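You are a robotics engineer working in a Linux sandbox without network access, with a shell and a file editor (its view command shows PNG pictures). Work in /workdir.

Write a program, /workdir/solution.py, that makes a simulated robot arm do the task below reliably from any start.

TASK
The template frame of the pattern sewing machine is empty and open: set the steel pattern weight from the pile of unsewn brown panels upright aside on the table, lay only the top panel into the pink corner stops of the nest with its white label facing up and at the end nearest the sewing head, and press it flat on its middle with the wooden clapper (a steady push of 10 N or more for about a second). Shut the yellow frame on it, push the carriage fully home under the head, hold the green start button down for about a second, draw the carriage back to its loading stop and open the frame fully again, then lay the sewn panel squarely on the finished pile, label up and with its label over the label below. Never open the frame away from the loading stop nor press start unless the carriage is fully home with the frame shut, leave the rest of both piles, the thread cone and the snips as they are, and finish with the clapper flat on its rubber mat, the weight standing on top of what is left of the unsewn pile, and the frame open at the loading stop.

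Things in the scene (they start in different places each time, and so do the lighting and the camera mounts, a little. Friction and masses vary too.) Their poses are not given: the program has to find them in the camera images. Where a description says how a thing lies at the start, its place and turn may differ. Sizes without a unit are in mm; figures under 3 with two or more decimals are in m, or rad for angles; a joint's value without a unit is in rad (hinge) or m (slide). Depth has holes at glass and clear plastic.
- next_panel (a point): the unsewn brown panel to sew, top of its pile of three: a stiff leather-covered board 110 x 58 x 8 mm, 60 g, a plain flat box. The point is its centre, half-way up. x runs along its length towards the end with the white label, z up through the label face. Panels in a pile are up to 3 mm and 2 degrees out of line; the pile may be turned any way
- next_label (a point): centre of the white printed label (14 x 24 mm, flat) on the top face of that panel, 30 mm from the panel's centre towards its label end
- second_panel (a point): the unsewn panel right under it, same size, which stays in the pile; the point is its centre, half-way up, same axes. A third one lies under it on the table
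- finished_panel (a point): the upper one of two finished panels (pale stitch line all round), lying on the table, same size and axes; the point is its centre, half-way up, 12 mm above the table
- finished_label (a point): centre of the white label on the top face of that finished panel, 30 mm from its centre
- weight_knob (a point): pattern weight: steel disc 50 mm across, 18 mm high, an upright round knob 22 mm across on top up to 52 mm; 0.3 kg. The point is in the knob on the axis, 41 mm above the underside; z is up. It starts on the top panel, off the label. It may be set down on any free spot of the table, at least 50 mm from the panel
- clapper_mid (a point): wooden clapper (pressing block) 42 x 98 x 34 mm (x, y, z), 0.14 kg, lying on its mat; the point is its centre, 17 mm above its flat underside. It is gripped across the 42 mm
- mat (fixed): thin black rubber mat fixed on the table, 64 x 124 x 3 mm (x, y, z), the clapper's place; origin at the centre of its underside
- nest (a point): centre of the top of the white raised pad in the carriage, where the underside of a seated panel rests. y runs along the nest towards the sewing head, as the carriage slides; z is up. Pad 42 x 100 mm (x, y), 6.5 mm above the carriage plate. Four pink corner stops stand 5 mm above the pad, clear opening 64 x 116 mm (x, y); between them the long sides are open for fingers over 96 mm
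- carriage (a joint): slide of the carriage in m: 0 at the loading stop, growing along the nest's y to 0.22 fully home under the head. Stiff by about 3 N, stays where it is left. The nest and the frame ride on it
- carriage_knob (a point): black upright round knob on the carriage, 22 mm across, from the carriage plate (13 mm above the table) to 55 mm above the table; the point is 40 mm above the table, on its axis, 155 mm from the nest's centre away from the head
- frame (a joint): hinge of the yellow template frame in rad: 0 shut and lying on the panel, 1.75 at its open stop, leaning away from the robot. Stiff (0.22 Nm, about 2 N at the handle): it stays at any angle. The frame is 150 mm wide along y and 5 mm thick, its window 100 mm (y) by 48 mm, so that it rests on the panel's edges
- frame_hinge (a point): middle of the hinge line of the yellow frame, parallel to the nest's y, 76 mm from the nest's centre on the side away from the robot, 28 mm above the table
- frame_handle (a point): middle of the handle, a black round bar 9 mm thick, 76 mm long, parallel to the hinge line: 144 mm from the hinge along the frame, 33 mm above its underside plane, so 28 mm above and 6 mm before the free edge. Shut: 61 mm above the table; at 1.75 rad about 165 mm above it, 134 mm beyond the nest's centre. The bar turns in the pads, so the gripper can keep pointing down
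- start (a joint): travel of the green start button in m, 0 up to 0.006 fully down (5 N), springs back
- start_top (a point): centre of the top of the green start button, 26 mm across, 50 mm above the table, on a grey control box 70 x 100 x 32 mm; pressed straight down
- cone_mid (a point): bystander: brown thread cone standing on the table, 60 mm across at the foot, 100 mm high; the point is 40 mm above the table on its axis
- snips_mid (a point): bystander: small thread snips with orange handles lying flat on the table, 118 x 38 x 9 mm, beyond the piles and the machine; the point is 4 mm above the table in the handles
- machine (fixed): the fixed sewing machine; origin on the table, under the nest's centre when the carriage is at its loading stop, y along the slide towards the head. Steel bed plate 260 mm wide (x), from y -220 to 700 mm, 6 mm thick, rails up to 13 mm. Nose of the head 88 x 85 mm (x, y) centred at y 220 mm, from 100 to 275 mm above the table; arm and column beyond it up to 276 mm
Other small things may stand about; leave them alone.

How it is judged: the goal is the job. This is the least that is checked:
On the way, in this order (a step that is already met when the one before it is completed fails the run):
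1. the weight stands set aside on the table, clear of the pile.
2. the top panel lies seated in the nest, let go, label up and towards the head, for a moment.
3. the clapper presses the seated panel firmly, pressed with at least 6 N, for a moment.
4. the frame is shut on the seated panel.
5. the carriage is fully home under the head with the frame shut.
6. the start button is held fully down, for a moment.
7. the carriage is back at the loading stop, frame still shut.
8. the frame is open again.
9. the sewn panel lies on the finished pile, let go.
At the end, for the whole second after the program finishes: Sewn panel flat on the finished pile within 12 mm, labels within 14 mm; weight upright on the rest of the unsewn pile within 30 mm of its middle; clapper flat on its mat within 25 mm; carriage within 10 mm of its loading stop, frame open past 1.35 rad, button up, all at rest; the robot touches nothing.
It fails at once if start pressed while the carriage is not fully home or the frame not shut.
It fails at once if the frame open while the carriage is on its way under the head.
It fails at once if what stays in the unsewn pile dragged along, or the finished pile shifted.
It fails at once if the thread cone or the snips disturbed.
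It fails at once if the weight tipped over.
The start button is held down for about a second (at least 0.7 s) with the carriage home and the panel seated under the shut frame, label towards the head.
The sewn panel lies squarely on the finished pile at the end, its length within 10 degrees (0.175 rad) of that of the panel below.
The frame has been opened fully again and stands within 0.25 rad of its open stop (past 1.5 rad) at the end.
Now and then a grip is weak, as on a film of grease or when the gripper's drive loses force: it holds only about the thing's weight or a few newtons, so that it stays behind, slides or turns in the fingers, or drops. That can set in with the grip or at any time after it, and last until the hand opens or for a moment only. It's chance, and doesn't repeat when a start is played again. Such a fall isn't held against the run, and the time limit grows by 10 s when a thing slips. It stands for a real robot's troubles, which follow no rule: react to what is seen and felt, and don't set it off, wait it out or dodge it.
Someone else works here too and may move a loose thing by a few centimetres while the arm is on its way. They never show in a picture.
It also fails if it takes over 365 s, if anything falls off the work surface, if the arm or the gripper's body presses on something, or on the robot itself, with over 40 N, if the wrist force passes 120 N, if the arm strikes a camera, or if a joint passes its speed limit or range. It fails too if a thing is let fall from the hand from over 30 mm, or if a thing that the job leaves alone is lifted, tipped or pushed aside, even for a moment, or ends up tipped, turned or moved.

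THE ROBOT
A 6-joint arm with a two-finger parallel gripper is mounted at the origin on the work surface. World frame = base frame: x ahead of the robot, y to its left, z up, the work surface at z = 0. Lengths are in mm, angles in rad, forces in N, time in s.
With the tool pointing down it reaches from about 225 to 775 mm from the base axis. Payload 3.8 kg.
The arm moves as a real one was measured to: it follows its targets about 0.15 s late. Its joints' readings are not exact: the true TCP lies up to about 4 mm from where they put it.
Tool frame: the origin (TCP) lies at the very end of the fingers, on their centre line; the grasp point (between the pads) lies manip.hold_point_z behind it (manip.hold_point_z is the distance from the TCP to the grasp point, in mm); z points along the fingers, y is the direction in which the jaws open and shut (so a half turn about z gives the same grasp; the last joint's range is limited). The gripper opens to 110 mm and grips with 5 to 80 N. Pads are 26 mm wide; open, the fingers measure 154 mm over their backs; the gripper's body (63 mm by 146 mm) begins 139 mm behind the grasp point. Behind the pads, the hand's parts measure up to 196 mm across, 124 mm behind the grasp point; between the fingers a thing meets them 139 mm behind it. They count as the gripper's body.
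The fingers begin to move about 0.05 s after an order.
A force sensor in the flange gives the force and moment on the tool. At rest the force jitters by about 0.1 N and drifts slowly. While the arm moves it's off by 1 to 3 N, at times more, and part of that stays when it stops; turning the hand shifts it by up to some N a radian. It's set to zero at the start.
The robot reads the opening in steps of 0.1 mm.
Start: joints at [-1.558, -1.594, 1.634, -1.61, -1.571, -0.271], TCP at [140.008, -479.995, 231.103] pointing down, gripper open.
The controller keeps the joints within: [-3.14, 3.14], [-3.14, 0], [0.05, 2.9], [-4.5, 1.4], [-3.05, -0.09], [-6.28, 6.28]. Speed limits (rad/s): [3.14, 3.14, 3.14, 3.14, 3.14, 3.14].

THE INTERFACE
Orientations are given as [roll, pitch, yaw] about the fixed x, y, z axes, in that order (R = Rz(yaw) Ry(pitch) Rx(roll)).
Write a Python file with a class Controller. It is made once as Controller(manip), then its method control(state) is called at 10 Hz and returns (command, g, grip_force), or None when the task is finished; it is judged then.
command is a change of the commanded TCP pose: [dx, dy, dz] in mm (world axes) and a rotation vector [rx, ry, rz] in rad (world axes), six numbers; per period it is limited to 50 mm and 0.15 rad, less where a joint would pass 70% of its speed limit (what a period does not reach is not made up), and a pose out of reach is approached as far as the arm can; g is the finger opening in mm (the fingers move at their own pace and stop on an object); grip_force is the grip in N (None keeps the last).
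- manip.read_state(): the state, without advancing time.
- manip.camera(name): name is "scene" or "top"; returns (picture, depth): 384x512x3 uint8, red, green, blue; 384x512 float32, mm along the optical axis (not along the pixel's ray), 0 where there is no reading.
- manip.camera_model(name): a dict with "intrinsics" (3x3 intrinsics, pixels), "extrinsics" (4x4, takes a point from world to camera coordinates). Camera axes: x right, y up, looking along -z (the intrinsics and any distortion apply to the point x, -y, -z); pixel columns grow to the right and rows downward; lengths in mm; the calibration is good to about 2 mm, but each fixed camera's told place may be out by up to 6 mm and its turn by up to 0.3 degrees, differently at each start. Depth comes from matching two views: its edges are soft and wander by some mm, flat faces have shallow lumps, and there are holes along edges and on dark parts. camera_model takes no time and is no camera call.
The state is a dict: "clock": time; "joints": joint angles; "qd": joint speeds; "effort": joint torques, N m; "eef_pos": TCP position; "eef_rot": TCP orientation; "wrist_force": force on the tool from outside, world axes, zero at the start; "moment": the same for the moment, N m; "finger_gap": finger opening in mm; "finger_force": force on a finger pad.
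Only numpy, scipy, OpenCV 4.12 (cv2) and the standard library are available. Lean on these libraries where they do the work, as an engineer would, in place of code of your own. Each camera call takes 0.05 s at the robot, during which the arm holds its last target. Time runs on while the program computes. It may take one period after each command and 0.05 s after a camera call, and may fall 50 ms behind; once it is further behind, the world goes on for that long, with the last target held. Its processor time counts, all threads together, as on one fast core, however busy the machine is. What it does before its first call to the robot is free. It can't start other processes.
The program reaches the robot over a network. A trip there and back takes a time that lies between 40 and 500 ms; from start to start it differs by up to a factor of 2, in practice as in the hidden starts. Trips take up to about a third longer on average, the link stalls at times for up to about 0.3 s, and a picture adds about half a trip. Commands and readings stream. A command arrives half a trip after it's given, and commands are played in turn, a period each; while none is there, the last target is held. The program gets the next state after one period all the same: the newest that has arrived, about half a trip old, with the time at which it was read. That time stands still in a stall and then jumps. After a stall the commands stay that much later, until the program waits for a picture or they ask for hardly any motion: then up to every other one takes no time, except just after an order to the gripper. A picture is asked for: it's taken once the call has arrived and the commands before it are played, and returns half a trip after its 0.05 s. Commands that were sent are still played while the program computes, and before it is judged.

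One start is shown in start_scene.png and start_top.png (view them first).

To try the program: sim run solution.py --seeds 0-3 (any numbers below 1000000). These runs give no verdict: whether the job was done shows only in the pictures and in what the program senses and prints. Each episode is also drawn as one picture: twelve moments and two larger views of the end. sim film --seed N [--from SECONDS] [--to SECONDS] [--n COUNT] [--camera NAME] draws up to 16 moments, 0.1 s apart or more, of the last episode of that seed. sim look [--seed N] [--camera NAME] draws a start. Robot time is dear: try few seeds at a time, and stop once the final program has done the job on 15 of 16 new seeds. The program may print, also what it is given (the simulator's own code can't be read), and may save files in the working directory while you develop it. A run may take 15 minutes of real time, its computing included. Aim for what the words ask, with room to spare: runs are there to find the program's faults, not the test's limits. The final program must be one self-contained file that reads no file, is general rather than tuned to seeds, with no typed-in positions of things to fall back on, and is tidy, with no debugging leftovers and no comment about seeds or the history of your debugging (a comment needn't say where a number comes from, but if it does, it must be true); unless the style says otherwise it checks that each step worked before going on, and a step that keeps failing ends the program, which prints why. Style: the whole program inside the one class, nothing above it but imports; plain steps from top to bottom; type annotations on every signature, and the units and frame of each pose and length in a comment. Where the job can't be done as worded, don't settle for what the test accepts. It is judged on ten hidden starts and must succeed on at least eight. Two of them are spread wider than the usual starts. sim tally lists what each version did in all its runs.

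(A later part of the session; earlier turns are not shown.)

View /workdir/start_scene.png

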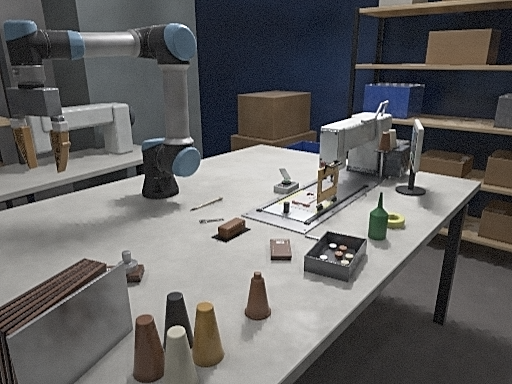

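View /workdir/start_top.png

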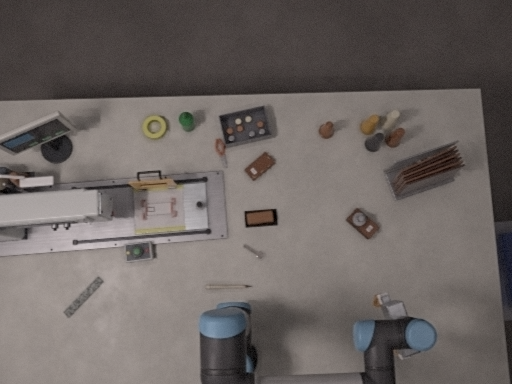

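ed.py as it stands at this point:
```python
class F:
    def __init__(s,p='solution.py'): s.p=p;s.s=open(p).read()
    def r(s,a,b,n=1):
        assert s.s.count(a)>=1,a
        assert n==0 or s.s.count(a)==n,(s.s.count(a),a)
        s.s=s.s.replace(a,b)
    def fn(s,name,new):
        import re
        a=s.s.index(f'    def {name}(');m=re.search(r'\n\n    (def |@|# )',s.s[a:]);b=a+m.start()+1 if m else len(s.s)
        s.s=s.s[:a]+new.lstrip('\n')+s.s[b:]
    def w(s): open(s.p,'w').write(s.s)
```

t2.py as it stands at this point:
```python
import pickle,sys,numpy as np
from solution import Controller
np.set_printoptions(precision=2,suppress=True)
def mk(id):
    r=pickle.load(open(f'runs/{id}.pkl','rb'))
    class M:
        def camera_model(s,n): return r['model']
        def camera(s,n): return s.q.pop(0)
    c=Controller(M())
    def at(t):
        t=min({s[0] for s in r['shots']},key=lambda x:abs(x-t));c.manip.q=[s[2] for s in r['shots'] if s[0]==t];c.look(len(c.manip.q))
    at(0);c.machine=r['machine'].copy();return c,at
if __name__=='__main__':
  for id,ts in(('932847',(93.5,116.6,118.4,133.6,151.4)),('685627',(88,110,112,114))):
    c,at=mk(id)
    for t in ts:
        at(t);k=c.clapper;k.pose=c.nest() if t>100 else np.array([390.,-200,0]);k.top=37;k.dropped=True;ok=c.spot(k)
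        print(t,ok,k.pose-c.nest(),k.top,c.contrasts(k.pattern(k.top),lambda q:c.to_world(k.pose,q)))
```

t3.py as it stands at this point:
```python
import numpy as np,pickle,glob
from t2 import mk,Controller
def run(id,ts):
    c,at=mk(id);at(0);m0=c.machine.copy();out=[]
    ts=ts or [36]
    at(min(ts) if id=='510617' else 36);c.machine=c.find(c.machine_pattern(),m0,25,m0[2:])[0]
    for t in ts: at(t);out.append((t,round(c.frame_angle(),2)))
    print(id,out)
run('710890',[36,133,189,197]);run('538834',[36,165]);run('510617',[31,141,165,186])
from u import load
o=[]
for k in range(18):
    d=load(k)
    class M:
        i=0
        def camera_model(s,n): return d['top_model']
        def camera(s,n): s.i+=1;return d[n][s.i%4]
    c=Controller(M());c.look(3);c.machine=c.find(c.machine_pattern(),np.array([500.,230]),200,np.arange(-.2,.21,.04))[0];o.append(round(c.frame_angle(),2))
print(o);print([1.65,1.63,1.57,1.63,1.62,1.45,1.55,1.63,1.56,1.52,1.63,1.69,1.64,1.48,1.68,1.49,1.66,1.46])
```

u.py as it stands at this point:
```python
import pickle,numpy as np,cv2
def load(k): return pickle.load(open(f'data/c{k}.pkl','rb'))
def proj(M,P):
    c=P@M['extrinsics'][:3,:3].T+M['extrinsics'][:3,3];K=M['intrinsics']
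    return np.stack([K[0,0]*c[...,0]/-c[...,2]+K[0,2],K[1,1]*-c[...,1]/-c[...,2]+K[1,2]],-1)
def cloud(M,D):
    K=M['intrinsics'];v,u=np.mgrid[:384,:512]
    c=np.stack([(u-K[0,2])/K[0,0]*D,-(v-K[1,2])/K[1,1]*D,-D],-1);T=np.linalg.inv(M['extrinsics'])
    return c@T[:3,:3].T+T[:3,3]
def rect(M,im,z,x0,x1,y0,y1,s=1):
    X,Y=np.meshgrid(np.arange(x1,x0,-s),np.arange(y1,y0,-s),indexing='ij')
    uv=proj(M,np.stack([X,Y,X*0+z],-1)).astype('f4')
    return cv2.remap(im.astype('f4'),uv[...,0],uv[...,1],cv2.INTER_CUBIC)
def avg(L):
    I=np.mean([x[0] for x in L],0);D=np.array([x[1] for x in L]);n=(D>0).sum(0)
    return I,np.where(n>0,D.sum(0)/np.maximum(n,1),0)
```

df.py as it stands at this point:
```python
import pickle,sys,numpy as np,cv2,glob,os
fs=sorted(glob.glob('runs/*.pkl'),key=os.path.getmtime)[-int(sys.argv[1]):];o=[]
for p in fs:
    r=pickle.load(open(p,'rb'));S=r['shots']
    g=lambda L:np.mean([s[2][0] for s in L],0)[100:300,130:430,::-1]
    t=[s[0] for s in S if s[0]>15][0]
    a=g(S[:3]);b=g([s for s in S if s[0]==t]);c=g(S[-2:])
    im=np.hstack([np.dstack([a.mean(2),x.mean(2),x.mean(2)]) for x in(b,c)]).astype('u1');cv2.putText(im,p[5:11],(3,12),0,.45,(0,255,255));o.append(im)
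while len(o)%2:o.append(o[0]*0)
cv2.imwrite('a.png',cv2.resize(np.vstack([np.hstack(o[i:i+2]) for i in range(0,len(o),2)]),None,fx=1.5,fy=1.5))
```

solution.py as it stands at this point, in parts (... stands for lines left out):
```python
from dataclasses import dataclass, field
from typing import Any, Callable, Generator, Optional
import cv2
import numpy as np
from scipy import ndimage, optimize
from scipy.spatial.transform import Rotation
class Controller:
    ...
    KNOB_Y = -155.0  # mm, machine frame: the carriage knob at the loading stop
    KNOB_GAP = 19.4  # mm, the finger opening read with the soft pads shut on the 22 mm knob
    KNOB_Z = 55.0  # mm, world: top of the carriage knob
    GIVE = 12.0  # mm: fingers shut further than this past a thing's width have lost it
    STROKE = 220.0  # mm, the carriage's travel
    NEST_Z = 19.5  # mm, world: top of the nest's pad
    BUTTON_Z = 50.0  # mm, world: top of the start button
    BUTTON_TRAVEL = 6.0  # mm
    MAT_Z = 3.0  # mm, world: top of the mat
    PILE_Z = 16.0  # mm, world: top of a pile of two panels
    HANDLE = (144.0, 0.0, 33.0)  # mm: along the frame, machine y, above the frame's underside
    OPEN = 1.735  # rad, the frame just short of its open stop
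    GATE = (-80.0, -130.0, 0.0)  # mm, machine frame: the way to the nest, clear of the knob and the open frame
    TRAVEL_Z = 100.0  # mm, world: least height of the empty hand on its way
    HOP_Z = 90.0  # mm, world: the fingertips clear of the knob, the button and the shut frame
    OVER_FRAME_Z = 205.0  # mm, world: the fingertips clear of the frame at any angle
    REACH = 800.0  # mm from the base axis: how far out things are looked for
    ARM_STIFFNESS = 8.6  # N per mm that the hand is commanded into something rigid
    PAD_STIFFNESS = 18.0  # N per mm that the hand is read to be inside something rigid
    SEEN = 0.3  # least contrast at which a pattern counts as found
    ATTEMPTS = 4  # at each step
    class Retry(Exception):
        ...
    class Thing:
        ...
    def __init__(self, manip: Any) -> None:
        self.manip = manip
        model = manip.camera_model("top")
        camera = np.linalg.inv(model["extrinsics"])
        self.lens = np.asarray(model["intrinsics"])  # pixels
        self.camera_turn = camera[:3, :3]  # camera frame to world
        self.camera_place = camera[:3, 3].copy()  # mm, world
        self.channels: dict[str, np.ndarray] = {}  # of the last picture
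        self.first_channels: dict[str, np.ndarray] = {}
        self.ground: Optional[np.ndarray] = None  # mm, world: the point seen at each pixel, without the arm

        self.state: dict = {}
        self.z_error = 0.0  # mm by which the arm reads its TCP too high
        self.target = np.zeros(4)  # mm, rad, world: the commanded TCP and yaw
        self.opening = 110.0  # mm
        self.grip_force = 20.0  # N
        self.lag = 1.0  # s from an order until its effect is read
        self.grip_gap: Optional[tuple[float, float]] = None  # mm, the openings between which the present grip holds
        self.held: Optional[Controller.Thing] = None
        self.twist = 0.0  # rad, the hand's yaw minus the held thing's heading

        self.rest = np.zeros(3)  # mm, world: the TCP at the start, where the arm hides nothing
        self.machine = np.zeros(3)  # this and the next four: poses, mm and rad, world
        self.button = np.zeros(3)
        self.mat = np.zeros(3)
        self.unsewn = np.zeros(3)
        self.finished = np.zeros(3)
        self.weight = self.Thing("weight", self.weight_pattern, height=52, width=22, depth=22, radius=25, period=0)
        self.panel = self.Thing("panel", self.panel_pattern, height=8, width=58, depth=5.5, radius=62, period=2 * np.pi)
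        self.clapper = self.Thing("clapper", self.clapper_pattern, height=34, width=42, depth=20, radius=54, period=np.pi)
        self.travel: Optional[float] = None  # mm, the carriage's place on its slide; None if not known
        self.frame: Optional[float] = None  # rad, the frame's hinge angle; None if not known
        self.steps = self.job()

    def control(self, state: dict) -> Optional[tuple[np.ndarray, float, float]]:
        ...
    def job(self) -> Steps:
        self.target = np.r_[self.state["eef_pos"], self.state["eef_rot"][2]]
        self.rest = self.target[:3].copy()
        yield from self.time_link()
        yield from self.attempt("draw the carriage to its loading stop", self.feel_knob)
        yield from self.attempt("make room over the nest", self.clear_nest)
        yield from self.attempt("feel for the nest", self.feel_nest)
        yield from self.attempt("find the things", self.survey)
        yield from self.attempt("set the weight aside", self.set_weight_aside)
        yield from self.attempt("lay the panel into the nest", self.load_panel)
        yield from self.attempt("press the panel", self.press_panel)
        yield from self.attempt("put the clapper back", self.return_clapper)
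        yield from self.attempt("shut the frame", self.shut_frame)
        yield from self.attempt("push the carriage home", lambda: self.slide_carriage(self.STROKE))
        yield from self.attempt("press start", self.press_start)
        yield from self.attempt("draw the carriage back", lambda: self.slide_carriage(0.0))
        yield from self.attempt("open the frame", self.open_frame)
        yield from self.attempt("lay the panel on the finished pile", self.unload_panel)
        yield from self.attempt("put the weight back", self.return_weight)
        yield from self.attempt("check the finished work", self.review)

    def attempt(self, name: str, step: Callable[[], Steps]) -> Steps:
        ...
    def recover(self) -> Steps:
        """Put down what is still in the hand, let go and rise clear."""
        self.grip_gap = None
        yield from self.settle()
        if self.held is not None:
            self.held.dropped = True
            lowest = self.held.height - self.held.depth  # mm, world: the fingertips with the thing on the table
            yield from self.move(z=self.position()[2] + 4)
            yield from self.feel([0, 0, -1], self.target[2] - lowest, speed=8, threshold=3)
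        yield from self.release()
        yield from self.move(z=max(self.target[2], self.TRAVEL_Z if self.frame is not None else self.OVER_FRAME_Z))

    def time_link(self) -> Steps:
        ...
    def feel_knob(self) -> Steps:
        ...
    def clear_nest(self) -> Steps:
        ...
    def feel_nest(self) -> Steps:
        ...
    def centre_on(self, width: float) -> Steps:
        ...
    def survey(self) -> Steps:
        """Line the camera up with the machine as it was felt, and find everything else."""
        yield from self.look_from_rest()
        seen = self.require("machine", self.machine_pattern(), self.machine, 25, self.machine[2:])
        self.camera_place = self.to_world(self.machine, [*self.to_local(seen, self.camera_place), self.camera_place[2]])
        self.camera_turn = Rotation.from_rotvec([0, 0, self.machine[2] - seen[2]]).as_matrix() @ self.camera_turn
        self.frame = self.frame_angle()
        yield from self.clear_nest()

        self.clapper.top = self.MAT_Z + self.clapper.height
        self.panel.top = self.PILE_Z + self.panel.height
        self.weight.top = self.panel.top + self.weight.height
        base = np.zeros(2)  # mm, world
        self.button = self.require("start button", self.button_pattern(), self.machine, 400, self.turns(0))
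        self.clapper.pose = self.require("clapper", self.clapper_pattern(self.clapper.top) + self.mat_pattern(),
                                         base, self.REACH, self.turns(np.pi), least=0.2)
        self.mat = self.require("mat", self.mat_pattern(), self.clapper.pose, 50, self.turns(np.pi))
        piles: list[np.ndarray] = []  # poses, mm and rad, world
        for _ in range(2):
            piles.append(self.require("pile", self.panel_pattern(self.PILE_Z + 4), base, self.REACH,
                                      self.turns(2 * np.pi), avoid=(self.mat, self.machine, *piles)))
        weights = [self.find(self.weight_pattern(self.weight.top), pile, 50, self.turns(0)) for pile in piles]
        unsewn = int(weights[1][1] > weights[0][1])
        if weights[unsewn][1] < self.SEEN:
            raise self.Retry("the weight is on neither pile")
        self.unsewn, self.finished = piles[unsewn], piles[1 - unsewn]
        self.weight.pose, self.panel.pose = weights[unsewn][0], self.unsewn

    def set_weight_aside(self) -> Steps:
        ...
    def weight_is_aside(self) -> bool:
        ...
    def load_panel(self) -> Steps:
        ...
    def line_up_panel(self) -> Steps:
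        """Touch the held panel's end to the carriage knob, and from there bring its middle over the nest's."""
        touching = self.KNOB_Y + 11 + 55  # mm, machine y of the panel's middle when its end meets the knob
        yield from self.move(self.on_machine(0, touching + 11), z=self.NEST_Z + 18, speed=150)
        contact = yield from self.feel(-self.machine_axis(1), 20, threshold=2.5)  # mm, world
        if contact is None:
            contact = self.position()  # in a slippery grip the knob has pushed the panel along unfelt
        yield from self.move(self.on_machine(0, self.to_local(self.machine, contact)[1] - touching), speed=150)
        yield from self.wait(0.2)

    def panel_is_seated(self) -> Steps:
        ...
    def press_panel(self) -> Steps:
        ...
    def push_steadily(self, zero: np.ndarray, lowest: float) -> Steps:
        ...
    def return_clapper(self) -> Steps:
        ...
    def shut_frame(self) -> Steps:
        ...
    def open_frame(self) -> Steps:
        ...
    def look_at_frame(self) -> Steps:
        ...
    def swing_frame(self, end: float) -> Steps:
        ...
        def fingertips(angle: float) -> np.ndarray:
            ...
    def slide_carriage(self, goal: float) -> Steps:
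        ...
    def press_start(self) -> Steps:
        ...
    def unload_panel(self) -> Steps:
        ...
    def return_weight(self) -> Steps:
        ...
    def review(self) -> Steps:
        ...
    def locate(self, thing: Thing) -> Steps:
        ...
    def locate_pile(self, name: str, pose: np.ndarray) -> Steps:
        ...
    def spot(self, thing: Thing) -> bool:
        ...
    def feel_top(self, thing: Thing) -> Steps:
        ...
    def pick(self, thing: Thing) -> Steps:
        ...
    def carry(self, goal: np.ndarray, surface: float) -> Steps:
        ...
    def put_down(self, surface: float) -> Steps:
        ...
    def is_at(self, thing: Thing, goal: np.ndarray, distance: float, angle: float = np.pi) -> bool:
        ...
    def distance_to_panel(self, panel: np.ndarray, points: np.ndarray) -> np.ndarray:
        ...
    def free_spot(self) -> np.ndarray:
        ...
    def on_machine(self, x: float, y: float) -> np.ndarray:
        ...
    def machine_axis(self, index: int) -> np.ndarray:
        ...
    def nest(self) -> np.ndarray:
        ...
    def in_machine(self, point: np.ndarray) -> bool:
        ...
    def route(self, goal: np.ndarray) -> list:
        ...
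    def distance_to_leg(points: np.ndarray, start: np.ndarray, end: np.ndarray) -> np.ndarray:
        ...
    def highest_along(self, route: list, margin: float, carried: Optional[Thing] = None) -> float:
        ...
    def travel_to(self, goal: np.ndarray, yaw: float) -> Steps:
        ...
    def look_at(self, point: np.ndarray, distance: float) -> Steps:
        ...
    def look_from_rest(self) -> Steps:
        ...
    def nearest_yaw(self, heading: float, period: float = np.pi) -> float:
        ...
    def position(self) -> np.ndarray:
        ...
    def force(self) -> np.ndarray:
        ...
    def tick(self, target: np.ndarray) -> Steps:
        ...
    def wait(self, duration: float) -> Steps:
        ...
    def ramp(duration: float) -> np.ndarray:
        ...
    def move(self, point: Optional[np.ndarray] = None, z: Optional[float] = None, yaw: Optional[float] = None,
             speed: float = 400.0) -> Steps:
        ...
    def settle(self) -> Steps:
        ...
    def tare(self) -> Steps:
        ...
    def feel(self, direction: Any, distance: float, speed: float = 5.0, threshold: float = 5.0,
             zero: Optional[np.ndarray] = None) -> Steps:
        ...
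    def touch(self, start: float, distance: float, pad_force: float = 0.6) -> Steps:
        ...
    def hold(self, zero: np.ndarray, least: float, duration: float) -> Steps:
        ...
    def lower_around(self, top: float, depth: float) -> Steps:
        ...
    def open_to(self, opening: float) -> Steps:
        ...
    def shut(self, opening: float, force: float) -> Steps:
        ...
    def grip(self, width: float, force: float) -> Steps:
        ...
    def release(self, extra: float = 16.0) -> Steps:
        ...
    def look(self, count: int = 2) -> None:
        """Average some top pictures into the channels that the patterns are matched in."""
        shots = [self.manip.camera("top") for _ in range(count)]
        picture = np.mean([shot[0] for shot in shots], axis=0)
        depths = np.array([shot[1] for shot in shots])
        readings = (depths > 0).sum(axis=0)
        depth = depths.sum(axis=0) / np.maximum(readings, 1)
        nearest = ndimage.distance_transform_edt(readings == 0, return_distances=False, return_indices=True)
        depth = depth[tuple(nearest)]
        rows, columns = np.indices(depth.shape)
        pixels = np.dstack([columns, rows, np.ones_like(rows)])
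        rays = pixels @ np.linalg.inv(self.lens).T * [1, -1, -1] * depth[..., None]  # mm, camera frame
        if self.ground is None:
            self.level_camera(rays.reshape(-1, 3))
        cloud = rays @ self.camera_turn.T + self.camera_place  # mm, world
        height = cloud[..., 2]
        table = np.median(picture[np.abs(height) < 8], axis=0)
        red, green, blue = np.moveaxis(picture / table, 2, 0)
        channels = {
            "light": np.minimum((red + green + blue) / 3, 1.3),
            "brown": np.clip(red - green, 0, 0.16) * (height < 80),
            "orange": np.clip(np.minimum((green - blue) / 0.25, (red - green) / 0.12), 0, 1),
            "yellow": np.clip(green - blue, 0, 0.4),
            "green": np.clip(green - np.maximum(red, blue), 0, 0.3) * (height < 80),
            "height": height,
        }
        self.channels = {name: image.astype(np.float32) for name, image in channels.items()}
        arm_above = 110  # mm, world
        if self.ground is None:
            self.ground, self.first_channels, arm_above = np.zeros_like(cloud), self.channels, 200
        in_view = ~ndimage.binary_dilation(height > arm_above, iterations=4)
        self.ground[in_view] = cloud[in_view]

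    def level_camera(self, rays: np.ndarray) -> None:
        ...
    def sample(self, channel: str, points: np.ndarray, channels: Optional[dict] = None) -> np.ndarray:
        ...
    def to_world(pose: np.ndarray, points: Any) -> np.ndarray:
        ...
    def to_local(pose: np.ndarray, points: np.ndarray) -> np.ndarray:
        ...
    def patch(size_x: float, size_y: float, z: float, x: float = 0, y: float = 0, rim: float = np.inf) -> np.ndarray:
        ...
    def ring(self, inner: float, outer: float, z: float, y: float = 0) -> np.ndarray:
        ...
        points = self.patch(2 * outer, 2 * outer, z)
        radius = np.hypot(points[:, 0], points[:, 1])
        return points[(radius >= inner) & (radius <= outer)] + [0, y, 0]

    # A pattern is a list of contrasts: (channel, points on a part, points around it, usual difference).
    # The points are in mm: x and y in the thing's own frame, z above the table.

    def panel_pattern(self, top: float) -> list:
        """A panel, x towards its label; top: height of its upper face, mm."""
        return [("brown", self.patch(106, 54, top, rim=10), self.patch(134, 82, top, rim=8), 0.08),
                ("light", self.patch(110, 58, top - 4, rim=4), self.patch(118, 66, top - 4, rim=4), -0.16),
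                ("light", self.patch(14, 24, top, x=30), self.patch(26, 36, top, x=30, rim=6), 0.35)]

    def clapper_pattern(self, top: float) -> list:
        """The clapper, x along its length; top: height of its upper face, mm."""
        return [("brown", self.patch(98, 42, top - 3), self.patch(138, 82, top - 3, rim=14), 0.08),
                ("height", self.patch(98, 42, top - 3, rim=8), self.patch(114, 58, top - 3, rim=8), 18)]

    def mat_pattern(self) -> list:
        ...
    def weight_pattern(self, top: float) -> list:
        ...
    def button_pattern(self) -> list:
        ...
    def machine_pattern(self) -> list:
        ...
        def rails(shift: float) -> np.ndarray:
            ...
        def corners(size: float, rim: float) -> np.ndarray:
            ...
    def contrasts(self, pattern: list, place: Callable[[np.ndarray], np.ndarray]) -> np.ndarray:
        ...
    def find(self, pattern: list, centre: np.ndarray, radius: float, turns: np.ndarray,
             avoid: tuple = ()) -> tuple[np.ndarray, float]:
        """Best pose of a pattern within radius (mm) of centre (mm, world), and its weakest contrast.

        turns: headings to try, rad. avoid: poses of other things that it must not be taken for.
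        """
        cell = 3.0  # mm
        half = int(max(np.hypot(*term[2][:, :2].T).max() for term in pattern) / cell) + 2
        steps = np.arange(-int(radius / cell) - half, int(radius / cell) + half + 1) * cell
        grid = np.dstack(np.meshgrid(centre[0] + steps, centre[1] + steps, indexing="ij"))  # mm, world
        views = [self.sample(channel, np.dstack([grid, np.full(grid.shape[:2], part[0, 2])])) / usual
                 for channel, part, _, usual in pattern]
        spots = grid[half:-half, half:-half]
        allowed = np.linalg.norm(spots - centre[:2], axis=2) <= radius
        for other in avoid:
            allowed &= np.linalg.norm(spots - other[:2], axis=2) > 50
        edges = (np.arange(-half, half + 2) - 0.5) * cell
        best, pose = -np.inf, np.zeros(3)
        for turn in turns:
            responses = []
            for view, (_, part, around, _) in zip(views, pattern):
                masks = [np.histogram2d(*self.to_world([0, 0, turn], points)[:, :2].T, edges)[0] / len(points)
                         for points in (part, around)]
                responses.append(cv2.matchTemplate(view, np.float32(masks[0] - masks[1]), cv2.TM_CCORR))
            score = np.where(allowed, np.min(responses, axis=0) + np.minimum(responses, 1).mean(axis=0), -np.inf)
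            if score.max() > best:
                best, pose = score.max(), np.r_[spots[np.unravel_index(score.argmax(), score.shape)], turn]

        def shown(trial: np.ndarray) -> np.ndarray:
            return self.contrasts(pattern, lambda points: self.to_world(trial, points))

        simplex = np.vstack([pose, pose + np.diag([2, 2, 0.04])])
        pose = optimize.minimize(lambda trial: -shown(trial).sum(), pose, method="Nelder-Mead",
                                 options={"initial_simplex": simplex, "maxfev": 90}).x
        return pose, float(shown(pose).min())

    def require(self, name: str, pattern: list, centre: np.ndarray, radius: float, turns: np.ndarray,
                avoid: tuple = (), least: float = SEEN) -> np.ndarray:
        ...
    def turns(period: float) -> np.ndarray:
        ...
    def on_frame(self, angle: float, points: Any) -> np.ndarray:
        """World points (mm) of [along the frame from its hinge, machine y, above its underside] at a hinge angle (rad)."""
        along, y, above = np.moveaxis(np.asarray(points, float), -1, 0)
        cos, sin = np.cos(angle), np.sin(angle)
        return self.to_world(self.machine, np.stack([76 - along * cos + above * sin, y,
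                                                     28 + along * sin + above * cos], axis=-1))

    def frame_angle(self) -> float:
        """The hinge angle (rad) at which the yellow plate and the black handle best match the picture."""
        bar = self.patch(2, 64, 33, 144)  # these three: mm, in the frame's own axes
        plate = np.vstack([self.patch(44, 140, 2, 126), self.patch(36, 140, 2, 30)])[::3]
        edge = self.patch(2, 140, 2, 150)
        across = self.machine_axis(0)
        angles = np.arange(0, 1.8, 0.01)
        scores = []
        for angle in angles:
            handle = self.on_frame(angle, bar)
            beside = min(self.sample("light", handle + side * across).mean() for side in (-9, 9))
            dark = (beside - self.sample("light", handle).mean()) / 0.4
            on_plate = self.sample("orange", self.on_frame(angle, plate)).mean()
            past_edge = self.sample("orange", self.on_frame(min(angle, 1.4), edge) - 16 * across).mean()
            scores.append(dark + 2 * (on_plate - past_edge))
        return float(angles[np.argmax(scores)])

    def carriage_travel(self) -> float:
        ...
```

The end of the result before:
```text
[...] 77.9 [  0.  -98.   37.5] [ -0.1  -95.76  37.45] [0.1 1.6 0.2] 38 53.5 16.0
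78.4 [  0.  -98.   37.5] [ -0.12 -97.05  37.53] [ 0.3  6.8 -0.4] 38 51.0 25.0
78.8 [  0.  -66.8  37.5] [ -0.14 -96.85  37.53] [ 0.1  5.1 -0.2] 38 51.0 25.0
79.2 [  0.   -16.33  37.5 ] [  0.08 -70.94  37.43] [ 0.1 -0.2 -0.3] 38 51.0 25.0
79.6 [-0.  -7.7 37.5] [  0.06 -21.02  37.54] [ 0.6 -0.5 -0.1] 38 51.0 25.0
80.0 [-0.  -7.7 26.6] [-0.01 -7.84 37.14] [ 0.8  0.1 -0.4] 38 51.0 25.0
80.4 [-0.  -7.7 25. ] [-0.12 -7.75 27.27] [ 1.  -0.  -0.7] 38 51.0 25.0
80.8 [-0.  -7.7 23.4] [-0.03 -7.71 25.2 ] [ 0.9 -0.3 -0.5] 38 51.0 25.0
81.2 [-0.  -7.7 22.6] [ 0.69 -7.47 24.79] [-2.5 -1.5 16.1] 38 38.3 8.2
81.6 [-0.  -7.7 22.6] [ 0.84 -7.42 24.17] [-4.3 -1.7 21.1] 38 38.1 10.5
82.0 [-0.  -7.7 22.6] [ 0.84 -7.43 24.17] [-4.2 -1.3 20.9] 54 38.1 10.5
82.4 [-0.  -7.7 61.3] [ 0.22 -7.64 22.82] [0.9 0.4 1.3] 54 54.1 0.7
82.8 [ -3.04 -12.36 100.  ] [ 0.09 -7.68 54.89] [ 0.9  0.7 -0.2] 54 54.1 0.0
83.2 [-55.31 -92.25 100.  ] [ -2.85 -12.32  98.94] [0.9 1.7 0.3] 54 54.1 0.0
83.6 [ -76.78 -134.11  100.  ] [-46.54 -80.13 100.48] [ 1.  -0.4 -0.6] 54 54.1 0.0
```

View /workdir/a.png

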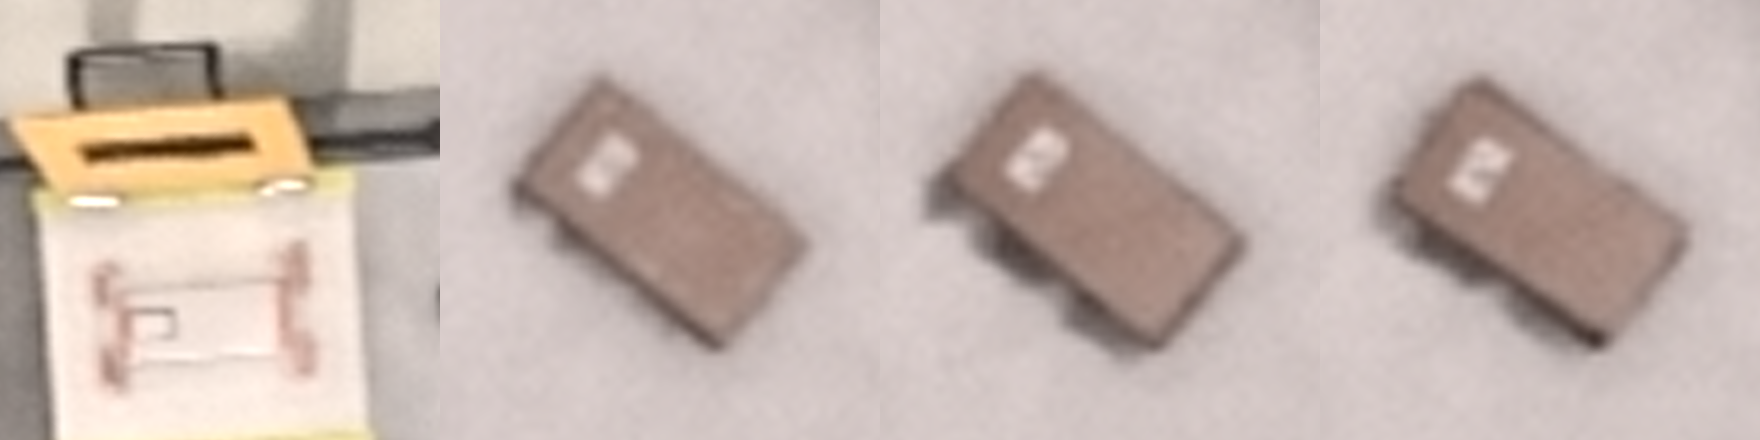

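```bash
cd /workdir; python3 - <<'E'
from ed import F
f=F()
f.r('''            dark = (beside - self.sample("light", handle).mean()) / 0.4
''','''            dark = np.tanh((beside - self.sample("light", handle).mean()) / 0.4)
            raised = min(np.median(self.sample("height", handle)) / handle[0, 2], 0.6)  # tells it from a rail
''')
f.r("dark + 2 * (on_plate - past_edge)","dark + 2 * (raised + on_plate - past_edge)")
f.r("self.machine_axis(1), 20, threshold=2.5","self.machine_axis(1), 17, threshold=2.5")
f.r('''threshold=3)
        yield from self.release()''','''threshold=3)
        else:
            yield from self.move(z=self.position()[2] + 3)  # the fingertips may rest on what slipped out
            yield from self.wait(0.2)
        yield from self.release()''')
f.r('"""World points (mm) of [along the frame from its hinge, machine y, above its underside] at a hinge angle (rad)."""','"""World points (mm) at a hinge angle (rad) for [along the frame, machine y, above its underside] (mm)."""')
f.w()
E
cat > t5.py <<'E'
import numpy as np,pickle,glob,types
from t2 import mk
np.set_printoptions(precision=1,suppress=True,linewidth=220)
def V(kind):
    def pat(s,top):
        wide=("brown", s.patch(106,54,top,rim=10), s.patch(134,82,top,rim=8),0.08)
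        lum=("light", s.patch(110,58,top-4,rim=4), s.patch(118,66,top-4,rim=4),-0.16)
        lab=("light", s.patch(14,24,top,x=30), s.patch(26,36,top,x=30,rim=6),0.35)
        t6=("brown", s.patch(110,58,top-3,rim=6), s.patch(122,70,top-3,rim=6),0.04)
        t10=("brown", s.patch(110,58,top-3,rim=10), s.patch(130,78,top-3,rim=10),0.055)
        return {0:[wide,lum,lab],1:[t6,lab],2:[t10,lab],3:[t10,lab,lum[:3]+(-.6,)]}[kind]
    return pat
E={k:{'nest':[],'fin':[],'rep':[]} for k in range(4)};C={k:[] for k in range(4)}
for p in sorted(glob.glob('runs/*.pkl')):
    id=p[5:11]
    try: r=pickle.load(open(p,'rb'))
    except Exception: continue
    if id in('510617','892876','699629'): continue
    c,at=mk(id);T=r['ticks'];ts=sorted({s[0] for s in r['shots']});name=lambda t:[x for x in T if x[1]['clock']>=t][0][0]
    at(ts[1]);seen=c.find(c.machine_pattern(),c.machine,25,c.machine[2:])[0];dy=seen[2]-c.machine[2];c.machine=seen
    fr=[round(c.frame_angle(),2)];piles=[]
    for _ in range(2): piles.append(c.find(V(0)(c,20),np.array([520.,-300]),330,c.turns(2*np.pi),tuple(piles))[0])
    rep={k:[[],[]] for k in range(4)};first=True
    for t in ts[1:]:
        at(t);n=name(t)
        if 'frame' in n: fr.append(round(c.frame_angle(),2))
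        for k in range(4):
            if n=='shut the frame' and first: q,_=c.find(V(k)(c,27.5),seen,15,c.nest()[2:]);E[k]['nest'].append([*c.to_local(seen,q),np.degrees(q[2]-c.nest()[2])])
            for i,pl in enumerate(piles):
                if t<48 or (60<t<175 and 0) : pass
                if t<170 and c.sample('height',c.to_world(pl,c.patch(140,90,20))).max()<38 and (t>90):
                    pt=V(k)(c,16);q,m=c.find(pt,pl,12,pl[2:]);rep[k][i].append([*c.to_local(pl,q),np.degrees(q[2]-pl[2])]);C[k].append(c.contrasts(pt,lambda x:c.to_world(q,x))[:2 if k else 3])
        if n=='shut the frame': first=False
    for k in range(4):
        for x in rep[k]:
            if len(x)>1:E[k]['rep'].append(np.ptp(x,axis=0))
    print(id,fr)
    if id=='679438':
        for t in(189,212,226):
            at(t);print(t,[c.find(V(k)(c,16 if t<200 else 24),np.array([533,-448.]),20,np.array([.88]))[0]*[1,1,57.3] for k in range(4)])
for k in range(4):
    n=np.array(E[k]['nest']);print(k,'nest mean',n.mean(0),'std',n.std(0),'rep mean/max',np.mean(E[k]['rep'],0),np.max(E[k]['rep'],0),'contrast min/med x10',10*np.min(C[k],0),10*np.median(C[k],0))
E
OMP_NUM_THREADS=1 python3 t5.py; python3 t3.py
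```

```text
538834 [1.74, 1.74, 1.74, 0.42]
598979 [1.73]
679438 [1.73, 1.75, 1.73]
189 [array([ 530. , -453.6,   50.3]), array([ 530.4, -454. ,   49.6]), array([ 530.7, -454.3,   49.8]), array([ 530.3, -454. ,   49.7])]
212 [array([ 529. , -446.4,   43.2]), array([ 532.2, -449.2,   50. ]), array([ 532.5, -449.1,   50.5]), array([ 531.8, -448.7,   49.3])]
226 [array([ 528.7, -450.8,   51.2]), array([ 529.3, -451.3,   52.8]), array([ 529.5, -451.4,   53.6]), array([ 528.9, -450.9,   52. ])]
685627 [1.74]
694963 [1.74, 1.74, 1.74]
710890 [1.74, 1.74, 1.74, 0.74, 0.74, 0.74]
736038 [1.73, 1.74, 1.73]
932847 [1.72]
951824 [1.73, 1.73, 1.74]
0 nest mean [-0.2 -0.  -0.2] std [0.9 0.6 0.7] rep mean/max [0.1 0.2 0.2] [0.3 0.4 0.5] contrast min/med x10 [8.7 9.2 6.7] [13.4 12.5 10. ]
1 nest mean [ 0.5 -0.  -0.3] std [0.7 0.7 1.1] rep mean/max [0.1 0.2 0.4] [0.4 0.4 0.7] contrast min/med x10 [9.  6.9] [13.8 10.1]
2 nest mean [ 0.5  0.1 -0.3] std [0.7 0.7 0.8] rep mean/max [0.1 0.2 0.4] [0.2 0.3 0.7] contrast min/med x10 [9.4 6.9] [14.4 10.2]
3 nest mean [ 0.2  0.  -0.5] std [0.8 0.7 1.1] rep mean/max [0.1 0.1 0.3] [0.2 0.2 0.5] contrast min/med x10 [9.4 6.8] [14.4 10.1]
710890 [(36, 1.74), (133, 1.74), (189, 0.74), (197, 0.74)]
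538834 [(36, 1.74), (165, 0.42)]
510617 [(31, 1.61), (141, 1.61), (165, 0.02), (186, 0.02)]
[1.65, 1.63, 1.56, 1.62, 1.61, 1.45, 1.55, 1.63, 1.56, 1.52, 1.63, 1.68, 1.64, 1.48, 1.68, 1.49, 1.66, 1.46]
[1.65, 1.63, 1.57, 1.63, 1.62, 1.45, 1.55, 1.63, 1.56, 1.52, 1.63, 1.69, 1.64, 1.48, 1.68, 1.49, 1.66, 1.46]
```

```bash
cd /workdir; python3 - <<'E'
from ed import F
f=F()
f.fn("panel_pattern",'''
    def panel_pattern(self, top: float) -> list:
        """A panel, x towards its label, outlined by colour so that shadows do not count; top: its upper face, mm."""
        return [("brown", self.patch(110, 58, top - 3, rim=10), self.patch(130, 78, top - 3, rim=10), 0.07),
                ("light", self.patch(14, 24, top, x=30), self.patch(26, 36, top, x=30, rim=6), 0.35)]
''')
f.w()
E
cat > t6.py <<'E'
import numpy as np,pickle,glob
from solution import Controller
from u import load
np.set_printoptions(precision=2,suppress=True,linewidth=200)
S=[(k,load(k)['top_model'],load(k)['top'][:3]) for k in range(18)]
for p in sorted(glob.glob('runs/*.pkl')):
    try: r=pickle.load(open(p,'rb'));S.append((p[5:11],r['model'],[s[2] for s in r['shots'][:3]]))
    except Exception: pass
for k,m,sh in S:
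    class M:
        def camera_model(s,n): return m
        def camera(s,n): return q.pop()
    q=[(a,b.astype('f4')) for a,b in sh];c=Controller(M());c.look(3);O=np.zeros(2)
    ma=c.find(c.machine_pattern(),np.array([500.,230]),200,np.arange(-.2,.21,.04))[0]
    b=c.find(c.button_pattern(),ma,400,c.turns(0));cl=c.find(c.clapper_pattern(37)+c.mat_pattern(),O,800,c.turns(np.pi));mat=c.find(c.mat_pattern(),cl[0],50,c.turns(np.pi))
    P=[]
    for _ in range(3): P.append(c.find(c.panel_pattern(20),O,800,c.turns(2*np.pi),(mat[0],ma,*[p[0] for p in P])))
    w=[c.find(c.weight_pattern(76),p[0],50,c.turns(0)) for p in P[:2]];i=int(w[1][1]>w[0][1])
    print(k,'btn',c.to_local(ma,b[0]).round(),round(b[1],2),'clap %.2f mat %.2f'%(cl[1],mat[1]),'piles',np.array([p[1] for p in P]),'w',np.array([x[1] for x in w]),c.to_local(P[i][0],w[i][0]).round())
E
OMP_NUM_THREADS=1 python3 t6.py
```

```text
0 btn [-184.   87.] 1.1 clap 0.98 mat 1.08 piles [1.18 0.8  0.45] w [0.19 1.14] [-19.   8.]
1 btn [-194.   56.] 1.11 clap 1.07 mat 1.07 piles [0.84 0.68 0.37] w [0.19 1.14] [-20.  -2.]
2 btn [359.   6.] 0.58 clap 1.04 mat 1.09 piles [1.19 0.87 0.47] w [0.23 1.03] [-20.   4.]
3 btn [-172.  102.] 1.04 clap 1.07 mat 1.11 piles [1.12 0.78 0.45] w [0.23 1.02] [-13.   3.]
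4 btn [-174.   51.] 1.11 clap 1.06 mat 1.07 piles [0.88 0.64 0.41] w [0.23 0.97] [-21.   3.]
5 btn [-168.   92.] 1.15 clap 0.72 mat 0.79 piles [0.85 0.57 0.28] w [0.21 1.08] [-21.  -4.]
6 btn [-157.   57.] 0.8 clap 0.94 mat 0.98 piles [1.14 0.74 0.49] w [0.24 1.09] [-27.  -3.]
7 btn [-176.   34.] 0.99 clap 0.91 mat 0.98 piles [1.1  0.74 0.49] w [0.21 1.02] [-26.   5.]
8 btn [-180.   67.] 0.92 clap 0.88 mat 0.96 piles [0.9  0.62 0.37] w [0.09 1.06] [-15.  -3.]
9 btn [-174.  119.] 1.04 clap 0.96 mat 1.00 piles [1.17 0.78 0.43] w [0.24 1.  ] [-14.   3.]
10 btn [-196.   84.] 0.93 clap 0.95 mat 0.96 piles [0.92 0.7  0.35] w [0.21 1.12] [-11.  -1.]
11 btn [397. -78.] 0.04 clap 0.90 mat 0.94 piles [0.87 0.64 0.36] w [0.21 1.04] [-14.  -2.]
12 btn [-182.    7.] 0.77 clap 0.81 mat 0.85 piles [0.86 0.59 0.36] w [0.2  1.13] [-14.  -4.]
13 btn [-168.   68.] 0.98 clap 0.89 mat 0.96 piles [0.9  0.56 0.35] w [0.25 1.07] [-28.  -3.]
14 btn [-172.   23.] 1.12 clap 0.99 mat 1.14 piles [1.18 0.84 0.49] w [0.16 1.08] [-12.  -1.]
15 btn [-182.   36.] 0.83 clap 0.94 mat 0.99 piles [0.63 0.54 0.42] w [1.07 0.18] [-22.   2.]
16 btn [-175.   85.] 1.17 clap 0.95 mat 1.10 piles [1.12 0.77 0.47] w [0.23 1.06] [-30.  -4.]
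17 btn [-197.   71.] 0.91 clap 0.94 mat 0.95 piles [0.83 0.72 0.41] w [0.25 1.08] [-24.  -2.]
510617 btn [-174.   51.] 1.11 clap 1.06 mat 1.07 piles [0.88 0.64 0.41] w [0.23 0.97] [-21.   3.]
538834 btn [-166.  120.] 0.81 clap 0.94 mat 1.11 piles [1.22 0.76 0.48] w [0.22 1.13] [-18.   6.]
598979 btn [-155.   94.] 1.09 clap 1.01 mat 1.02 piles [0.96 0.83 0.46] w [0.18 1.11] [-17.  -2.]
679438 btn [-160.   57.] 0.94 clap 0.91 mat 1.00 piles [0.62 0.69 0.39] w [1.02 0.16] [-19.  -7.]
685627 btn [-194.   56.] 1.14 clap 1.07 mat 1.07 piles [0.84 0.68 0.37] w [0.2  1.15] [-20.  -1.]
694963 btn [-197.   31.] 0.95 clap 1.09 mat 1.10 piles [1.13 0.83 0.38] w [0.22 1.12] [-11.  -4.]
699629 btn [359.   6.] 0.58 clap 1.04 mat 1.09 piles [1.19 0.87 0.47] w [0.23 1.03] [-20.   4.]
710890 btn [-189.   96.] 0.71 clap 1.02 mat 1.06 piles [0.95 0.81 0.46] w [0.27 1.04] [-18.  -1.]
736038 btn [-187.   52.] 1.13 clap 1.00 mat 1.10 piles [1.15 0.77 0.49] w [0.24 1.02] [-20.  -4.]
892876 btn [-172.  102.] 1.04 clap 1.07 mat 1.11 piles [1.12 0.78 0.45] w [0.23 1.02] [-13.   3.]
932847 btn [-168.   91.] 1.15 clap 0.75 mat 0.80 piles [0.85 0.57 0.28] w [0.22 1.09] [-20.  -5.]
951824 btn [-168.   61.] 0.91 clap 0.77 mat 0.82 piles [1.14 0.55 0.36] w [0.2  1.02] [-16.   3.]
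```

```bash
cd /workdir; python3 - <<'E'
from ed import F
f=F()
f.r('''        channels = {
''','''        near_tall = ndimage.binary_dilation(height > 80, iterations=8)
        channels = {
''')
f.r('0, 0.3) * (height < 80),','0, 0.3) * ~near_tall,')
f.r('''self.panel_pattern(self.PILE_Z + 4), base, self.REACH,
                                      self.turns(2 * np.pi), avoid=(self.mat, self.machine, *piles)))''','''self.pile_pattern(), base, self.REACH, self.turns(2 * np.pi),
                                      avoid=(self.mat, self.machine, *piles)))''')
f.r("    def clapper_pattern(",'''    def pile_pattern(self) -> list:
        """Either pile at the start: a panel whose label end, free of the weight, is brown and raised."""
        top = self.PILE_Z + 4  # mm, between the heights of the two piles
        around = self.patch(142, 90, top, rim=8)
        return self.panel_pattern(top) + [("brown", self.patch(44, 54, top, x=31, rim=8), around, 0.09),
                                          ("height", self.patch(100, 48, top), around, 12)]

    def clapper_pattern(''')
f.w()
s=open('t6.py').read().replace("c.panel_pattern(20)","c.pile_pattern()").replace("round(b[1],2),","round(b[1],2),round(c.find(c.button_pattern(),ma,400,c.turns(0),(b[0],))[1],2),P[2][0][:2].round(),")
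open('t6.py','w').write(s)
E
OMP_NUM_THREADS=1 python3 t6.py
```

```text
0 btn [-184.   87.] 1.1 0.0 [ 505. -284.] clap 0.98 mat 1.08 piles [1.18 0.8  0.47] w [0.19 1.14] [-19.   7.]
1 btn [-194.   56.] 1.11 0.0 [ 373. -476.] clap 1.07 mat 1.07 piles [0.84 0.68 0.34] w [0.19 1.14] [-20.  -2.]
2 btn [-168.   94.] 0.83 0.0 [ 416. -406.] clap 1.04 mat 1.09 piles [1.19 0.87 0.41] w [0.23 1.02] [-20.   3.]
3 btn [-172.  102.] 1.04 0.0 [ 403. -431.] clap 1.07 mat 1.11 piles [1.12 0.78 0.34] w [0.23 1.02] [-13.   2.]
4 btn [-174.   51.] 1.11 -0.01 [ 569. -255.] clap 1.06 mat 1.07 piles [0.88 0.64 0.41] w [0.23 0.97] [-21.   2.]
5 btn [-168.   92.] 1.15 0.0 [ 704. -226.] clap 0.72 mat 0.79 piles [0.84 0.57 0.28] w [0.21 1.08] [-21.  -3.]
6 btn [-157.   57.] 0.8 0.0 [ 360. -436.] clap 0.94 mat 0.98 piles [1.14 0.74 0.48] w [0.24 1.09] [-26.  -3.]
7 btn [-176.   34.] 0.99 0.0 [617. -37.] clap 0.91 mat 0.98 piles [1.1  0.74 0.45] w [0.21 1.02] [-26.   5.]
8 btn [-180.   67.] 0.92 0.0 [ 572. -344.] clap 0.88 mat 0.96 piles [0.89 0.62 0.37] w [0.09 1.06] [-15.  -3.]
9 btn [-174.  119.] 1.04 0.0 [795. -77.] clap 0.96 mat 1.00 piles [1.16 0.78 0.33] w [0.22 1.  ] [-14.   4.]
10 btn [-196.   84.] 0.93 0.0 [ 548. -229.] clap 0.95 mat 0.96 piles [0.91 0.7  0.35] w [0.21 1.12] [-11.  -1.]
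11 btn [-201.   57.] 0.67 0.0 [ 561. -100.] clap 0.90 mat 0.94 piles [0.87 0.64 0.36] w [0.21 1.04] [-13.  -2.]
12 btn [-182.    7.] 0.77 0.0 [ 559. -176.] clap 0.81 mat 0.85 piles [0.86 0.59 0.36] w [0.2  1.13] [-14.  -4.]
13 btn [-168.   68.] 0.98 0.0 [ 610. -225.] clap 0.89 mat 0.96 piles [0.9  0.55 0.35] w [0.25 1.07] [-27.  -1.]
14 btn [-172.   23.] 1.12 0.0 [ 525. -223.] clap 0.99 mat 1.14 piles [1.18 0.84 0.48] w [0.16 1.08] [-12.  -2.]
15 btn [-182.   36.] 0.83 0.0 [ 467. -111.] clap 0.94 mat 0.99 piles [0.63 0.53 0.42] w [1.07 0.18] [-22.   1.]
16 btn [-175.   85.] 1.17 0.0 [ 613. -171.] clap 0.95 mat 1.10 piles [1.12 0.77 0.47] w [0.23 1.05] [-29.  -4.]
17 btn [-197.   71.] 0.91 -0.0 [ 640. -192.] clap 0.94 mat 0.95 piles [0.82 0.72 0.42] w [0.25 1.08] [-24.  -2.]
510617 btn [-174.   51.] 1.11 -0.01 [ 569. -255.] clap 1.06 mat 1.07 piles [0.88 0.64 0.41] w [0.23 0.97] [-21.   2.]
538834 btn [-166.  120.] 0.81 0.0 [ 566. -211.] clap 0.94 mat 1.11 piles [1.22 0.75 0.49] w [0.22 1.13] [-18.   4.]
598979 btn [-155.   94.] 1.09 0.0 [ 598. -115.] clap 1.01 mat 1.02 piles [0.96 0.83 0.37] w [0.18 1.11] [-17.  -1.]
679438 btn [-160.   57.] 0.94 0.0 [ 610. -194.] clap 0.91 mat 1.00 piles [0.62 0.69 0.39] w [1.02 0.14] [-19.  -6.]
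685627 btn [-194.   56.] 1.14 0.0 [ 374. -476.] clap 1.07 mat 1.07 piles [0.84 0.68 0.34] w [0.2  1.15] [-20.  -1.]
694963 btn [-197.   31.] 0.95 0.0 [ 469. -342.] clap 1.09 mat 1.10 piles [1.13 0.83 0.38] w [0.22 1.12] [-11.  -4.]
699629 btn [-168.   94.] 0.83 0.0 [ 416. -406.] clap 1.04 mat 1.09 piles [1.19 0.87 0.41] w [0.23 1.02] [-20.   3.]
710890 btn [-189.   96.] 0.71 0.0 [ 496. -431.] clap 1.02 mat 1.06 piles [0.95 0.8  0.22] w [0.27 1.04] [-19.  -0.]
736038 btn [-187.   52.] 1.13 -0.0 [ 707. -204.] clap 1.00 mat 1.10 piles [1.15 0.77 0.44] w [0.24 1.02] [-19.  -4.]
892876 btn [-172.  102.] 1.04 0.0 [ 403. -431.] clap 1.07 mat 1.11 piles [1.12 0.78 0.34] w [0.23 1.02] [-13.   2.]
932847 btn [-168.   91.] 1.15 0.0 [ 704. -226.] clap 0.75 mat 0.80 piles [0.85 0.57 0.28] w [0.22 1.09] [-20.  -3.]
951824 btn [-168.   61.] 0.91 -0.01 [ 561. -140.] clap 0.77 mat 0.82 piles [1.13 0.54 0.36] w [0.19 1.02] [-16.   2.]
```

```bash
cd /workdir; sed -i 's/other\[:2\], axis=2) > 50/other[:2], axis=2) > 68/' solution.py; grep -n "> 68" solution.py; OMP_NUM_THREADS=1 python3 t6.py | grep -o "piles.*" | cut -c1-60 | sort | head -5; sim run solution.py --seeds 200-203 | tee runs/final.txt; sim tally | tail -1
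```

```text
981:            allowed &= np.linalg.norm(spots - other[:2], axis=2) > 68
piles [ 0.88  0.64 -0.24] w [0.23 0.97] [-21.   2.]
piles [ 0.88  0.64 -0.24] w [0.23 0.97] [-21.   2.]
piles [ 0.96  0.83 -0.04] w [0.18 1.11] [-17.  -1.]
piles [0.62 0.69 0.28] w [1.02 0.14] [-19.  -6.]
piles [0.63 0.53 0.3 ] w [1.07 0.18] [-22.   1.]
seed 200: ran (214.52 s, 4.31 s of it while the program computed)
  peaks (forces smoothed over 0.04 s; joint_speed as a share of its limit): {'wrist_N': 28.98, 'joint_speed': 0.52}
  printed:
    The job is done.
seed 201: ran (223.59 s, 4.35 s of it while the program computed)
  peaks (forces smoothed over 0.04 s; joint_speed as a share of its limit): {'wrist_N': 40.13, 'joint_speed': 0.53}
  printed:
    The job is done.
seed 202: ran (226.07 s, 4.37 s of it while the program computed)
  peaks (forces smoothed over 0.04 s; joint_speed as a share of its limit): {'wrist_N': 40.11, 'joint_speed': 0.55}
  printed:
    The grip does not feel firm; taking it anew.
    The job is done.
seed 203: ran (227.56 s, 4.36 s of it while the program computed)
  peaks (forces smoothed over 0.04 s; joint_speed as a share of its limit): {'wrist_N': 38.08, 'joint_speed': 0.54}
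  printed:
    The job is done.
seed 200 drawn, picture: /workdir/pics/film_47_200.png
seed 201 drawn, picture: /workdir/pics/film_47_201.png
seed 202 drawn, picture: /workdir/pics/film_47_202.png
seed 203 drawn, picture: /workdir/pics/film_47_203.png
4 run
version 12, solution.py as it stands: 4 runs, on seeds 200-203; peak wrist force 40 N, highest fall 0 mm, largest shift of a thing to be left alone 0 mm
```

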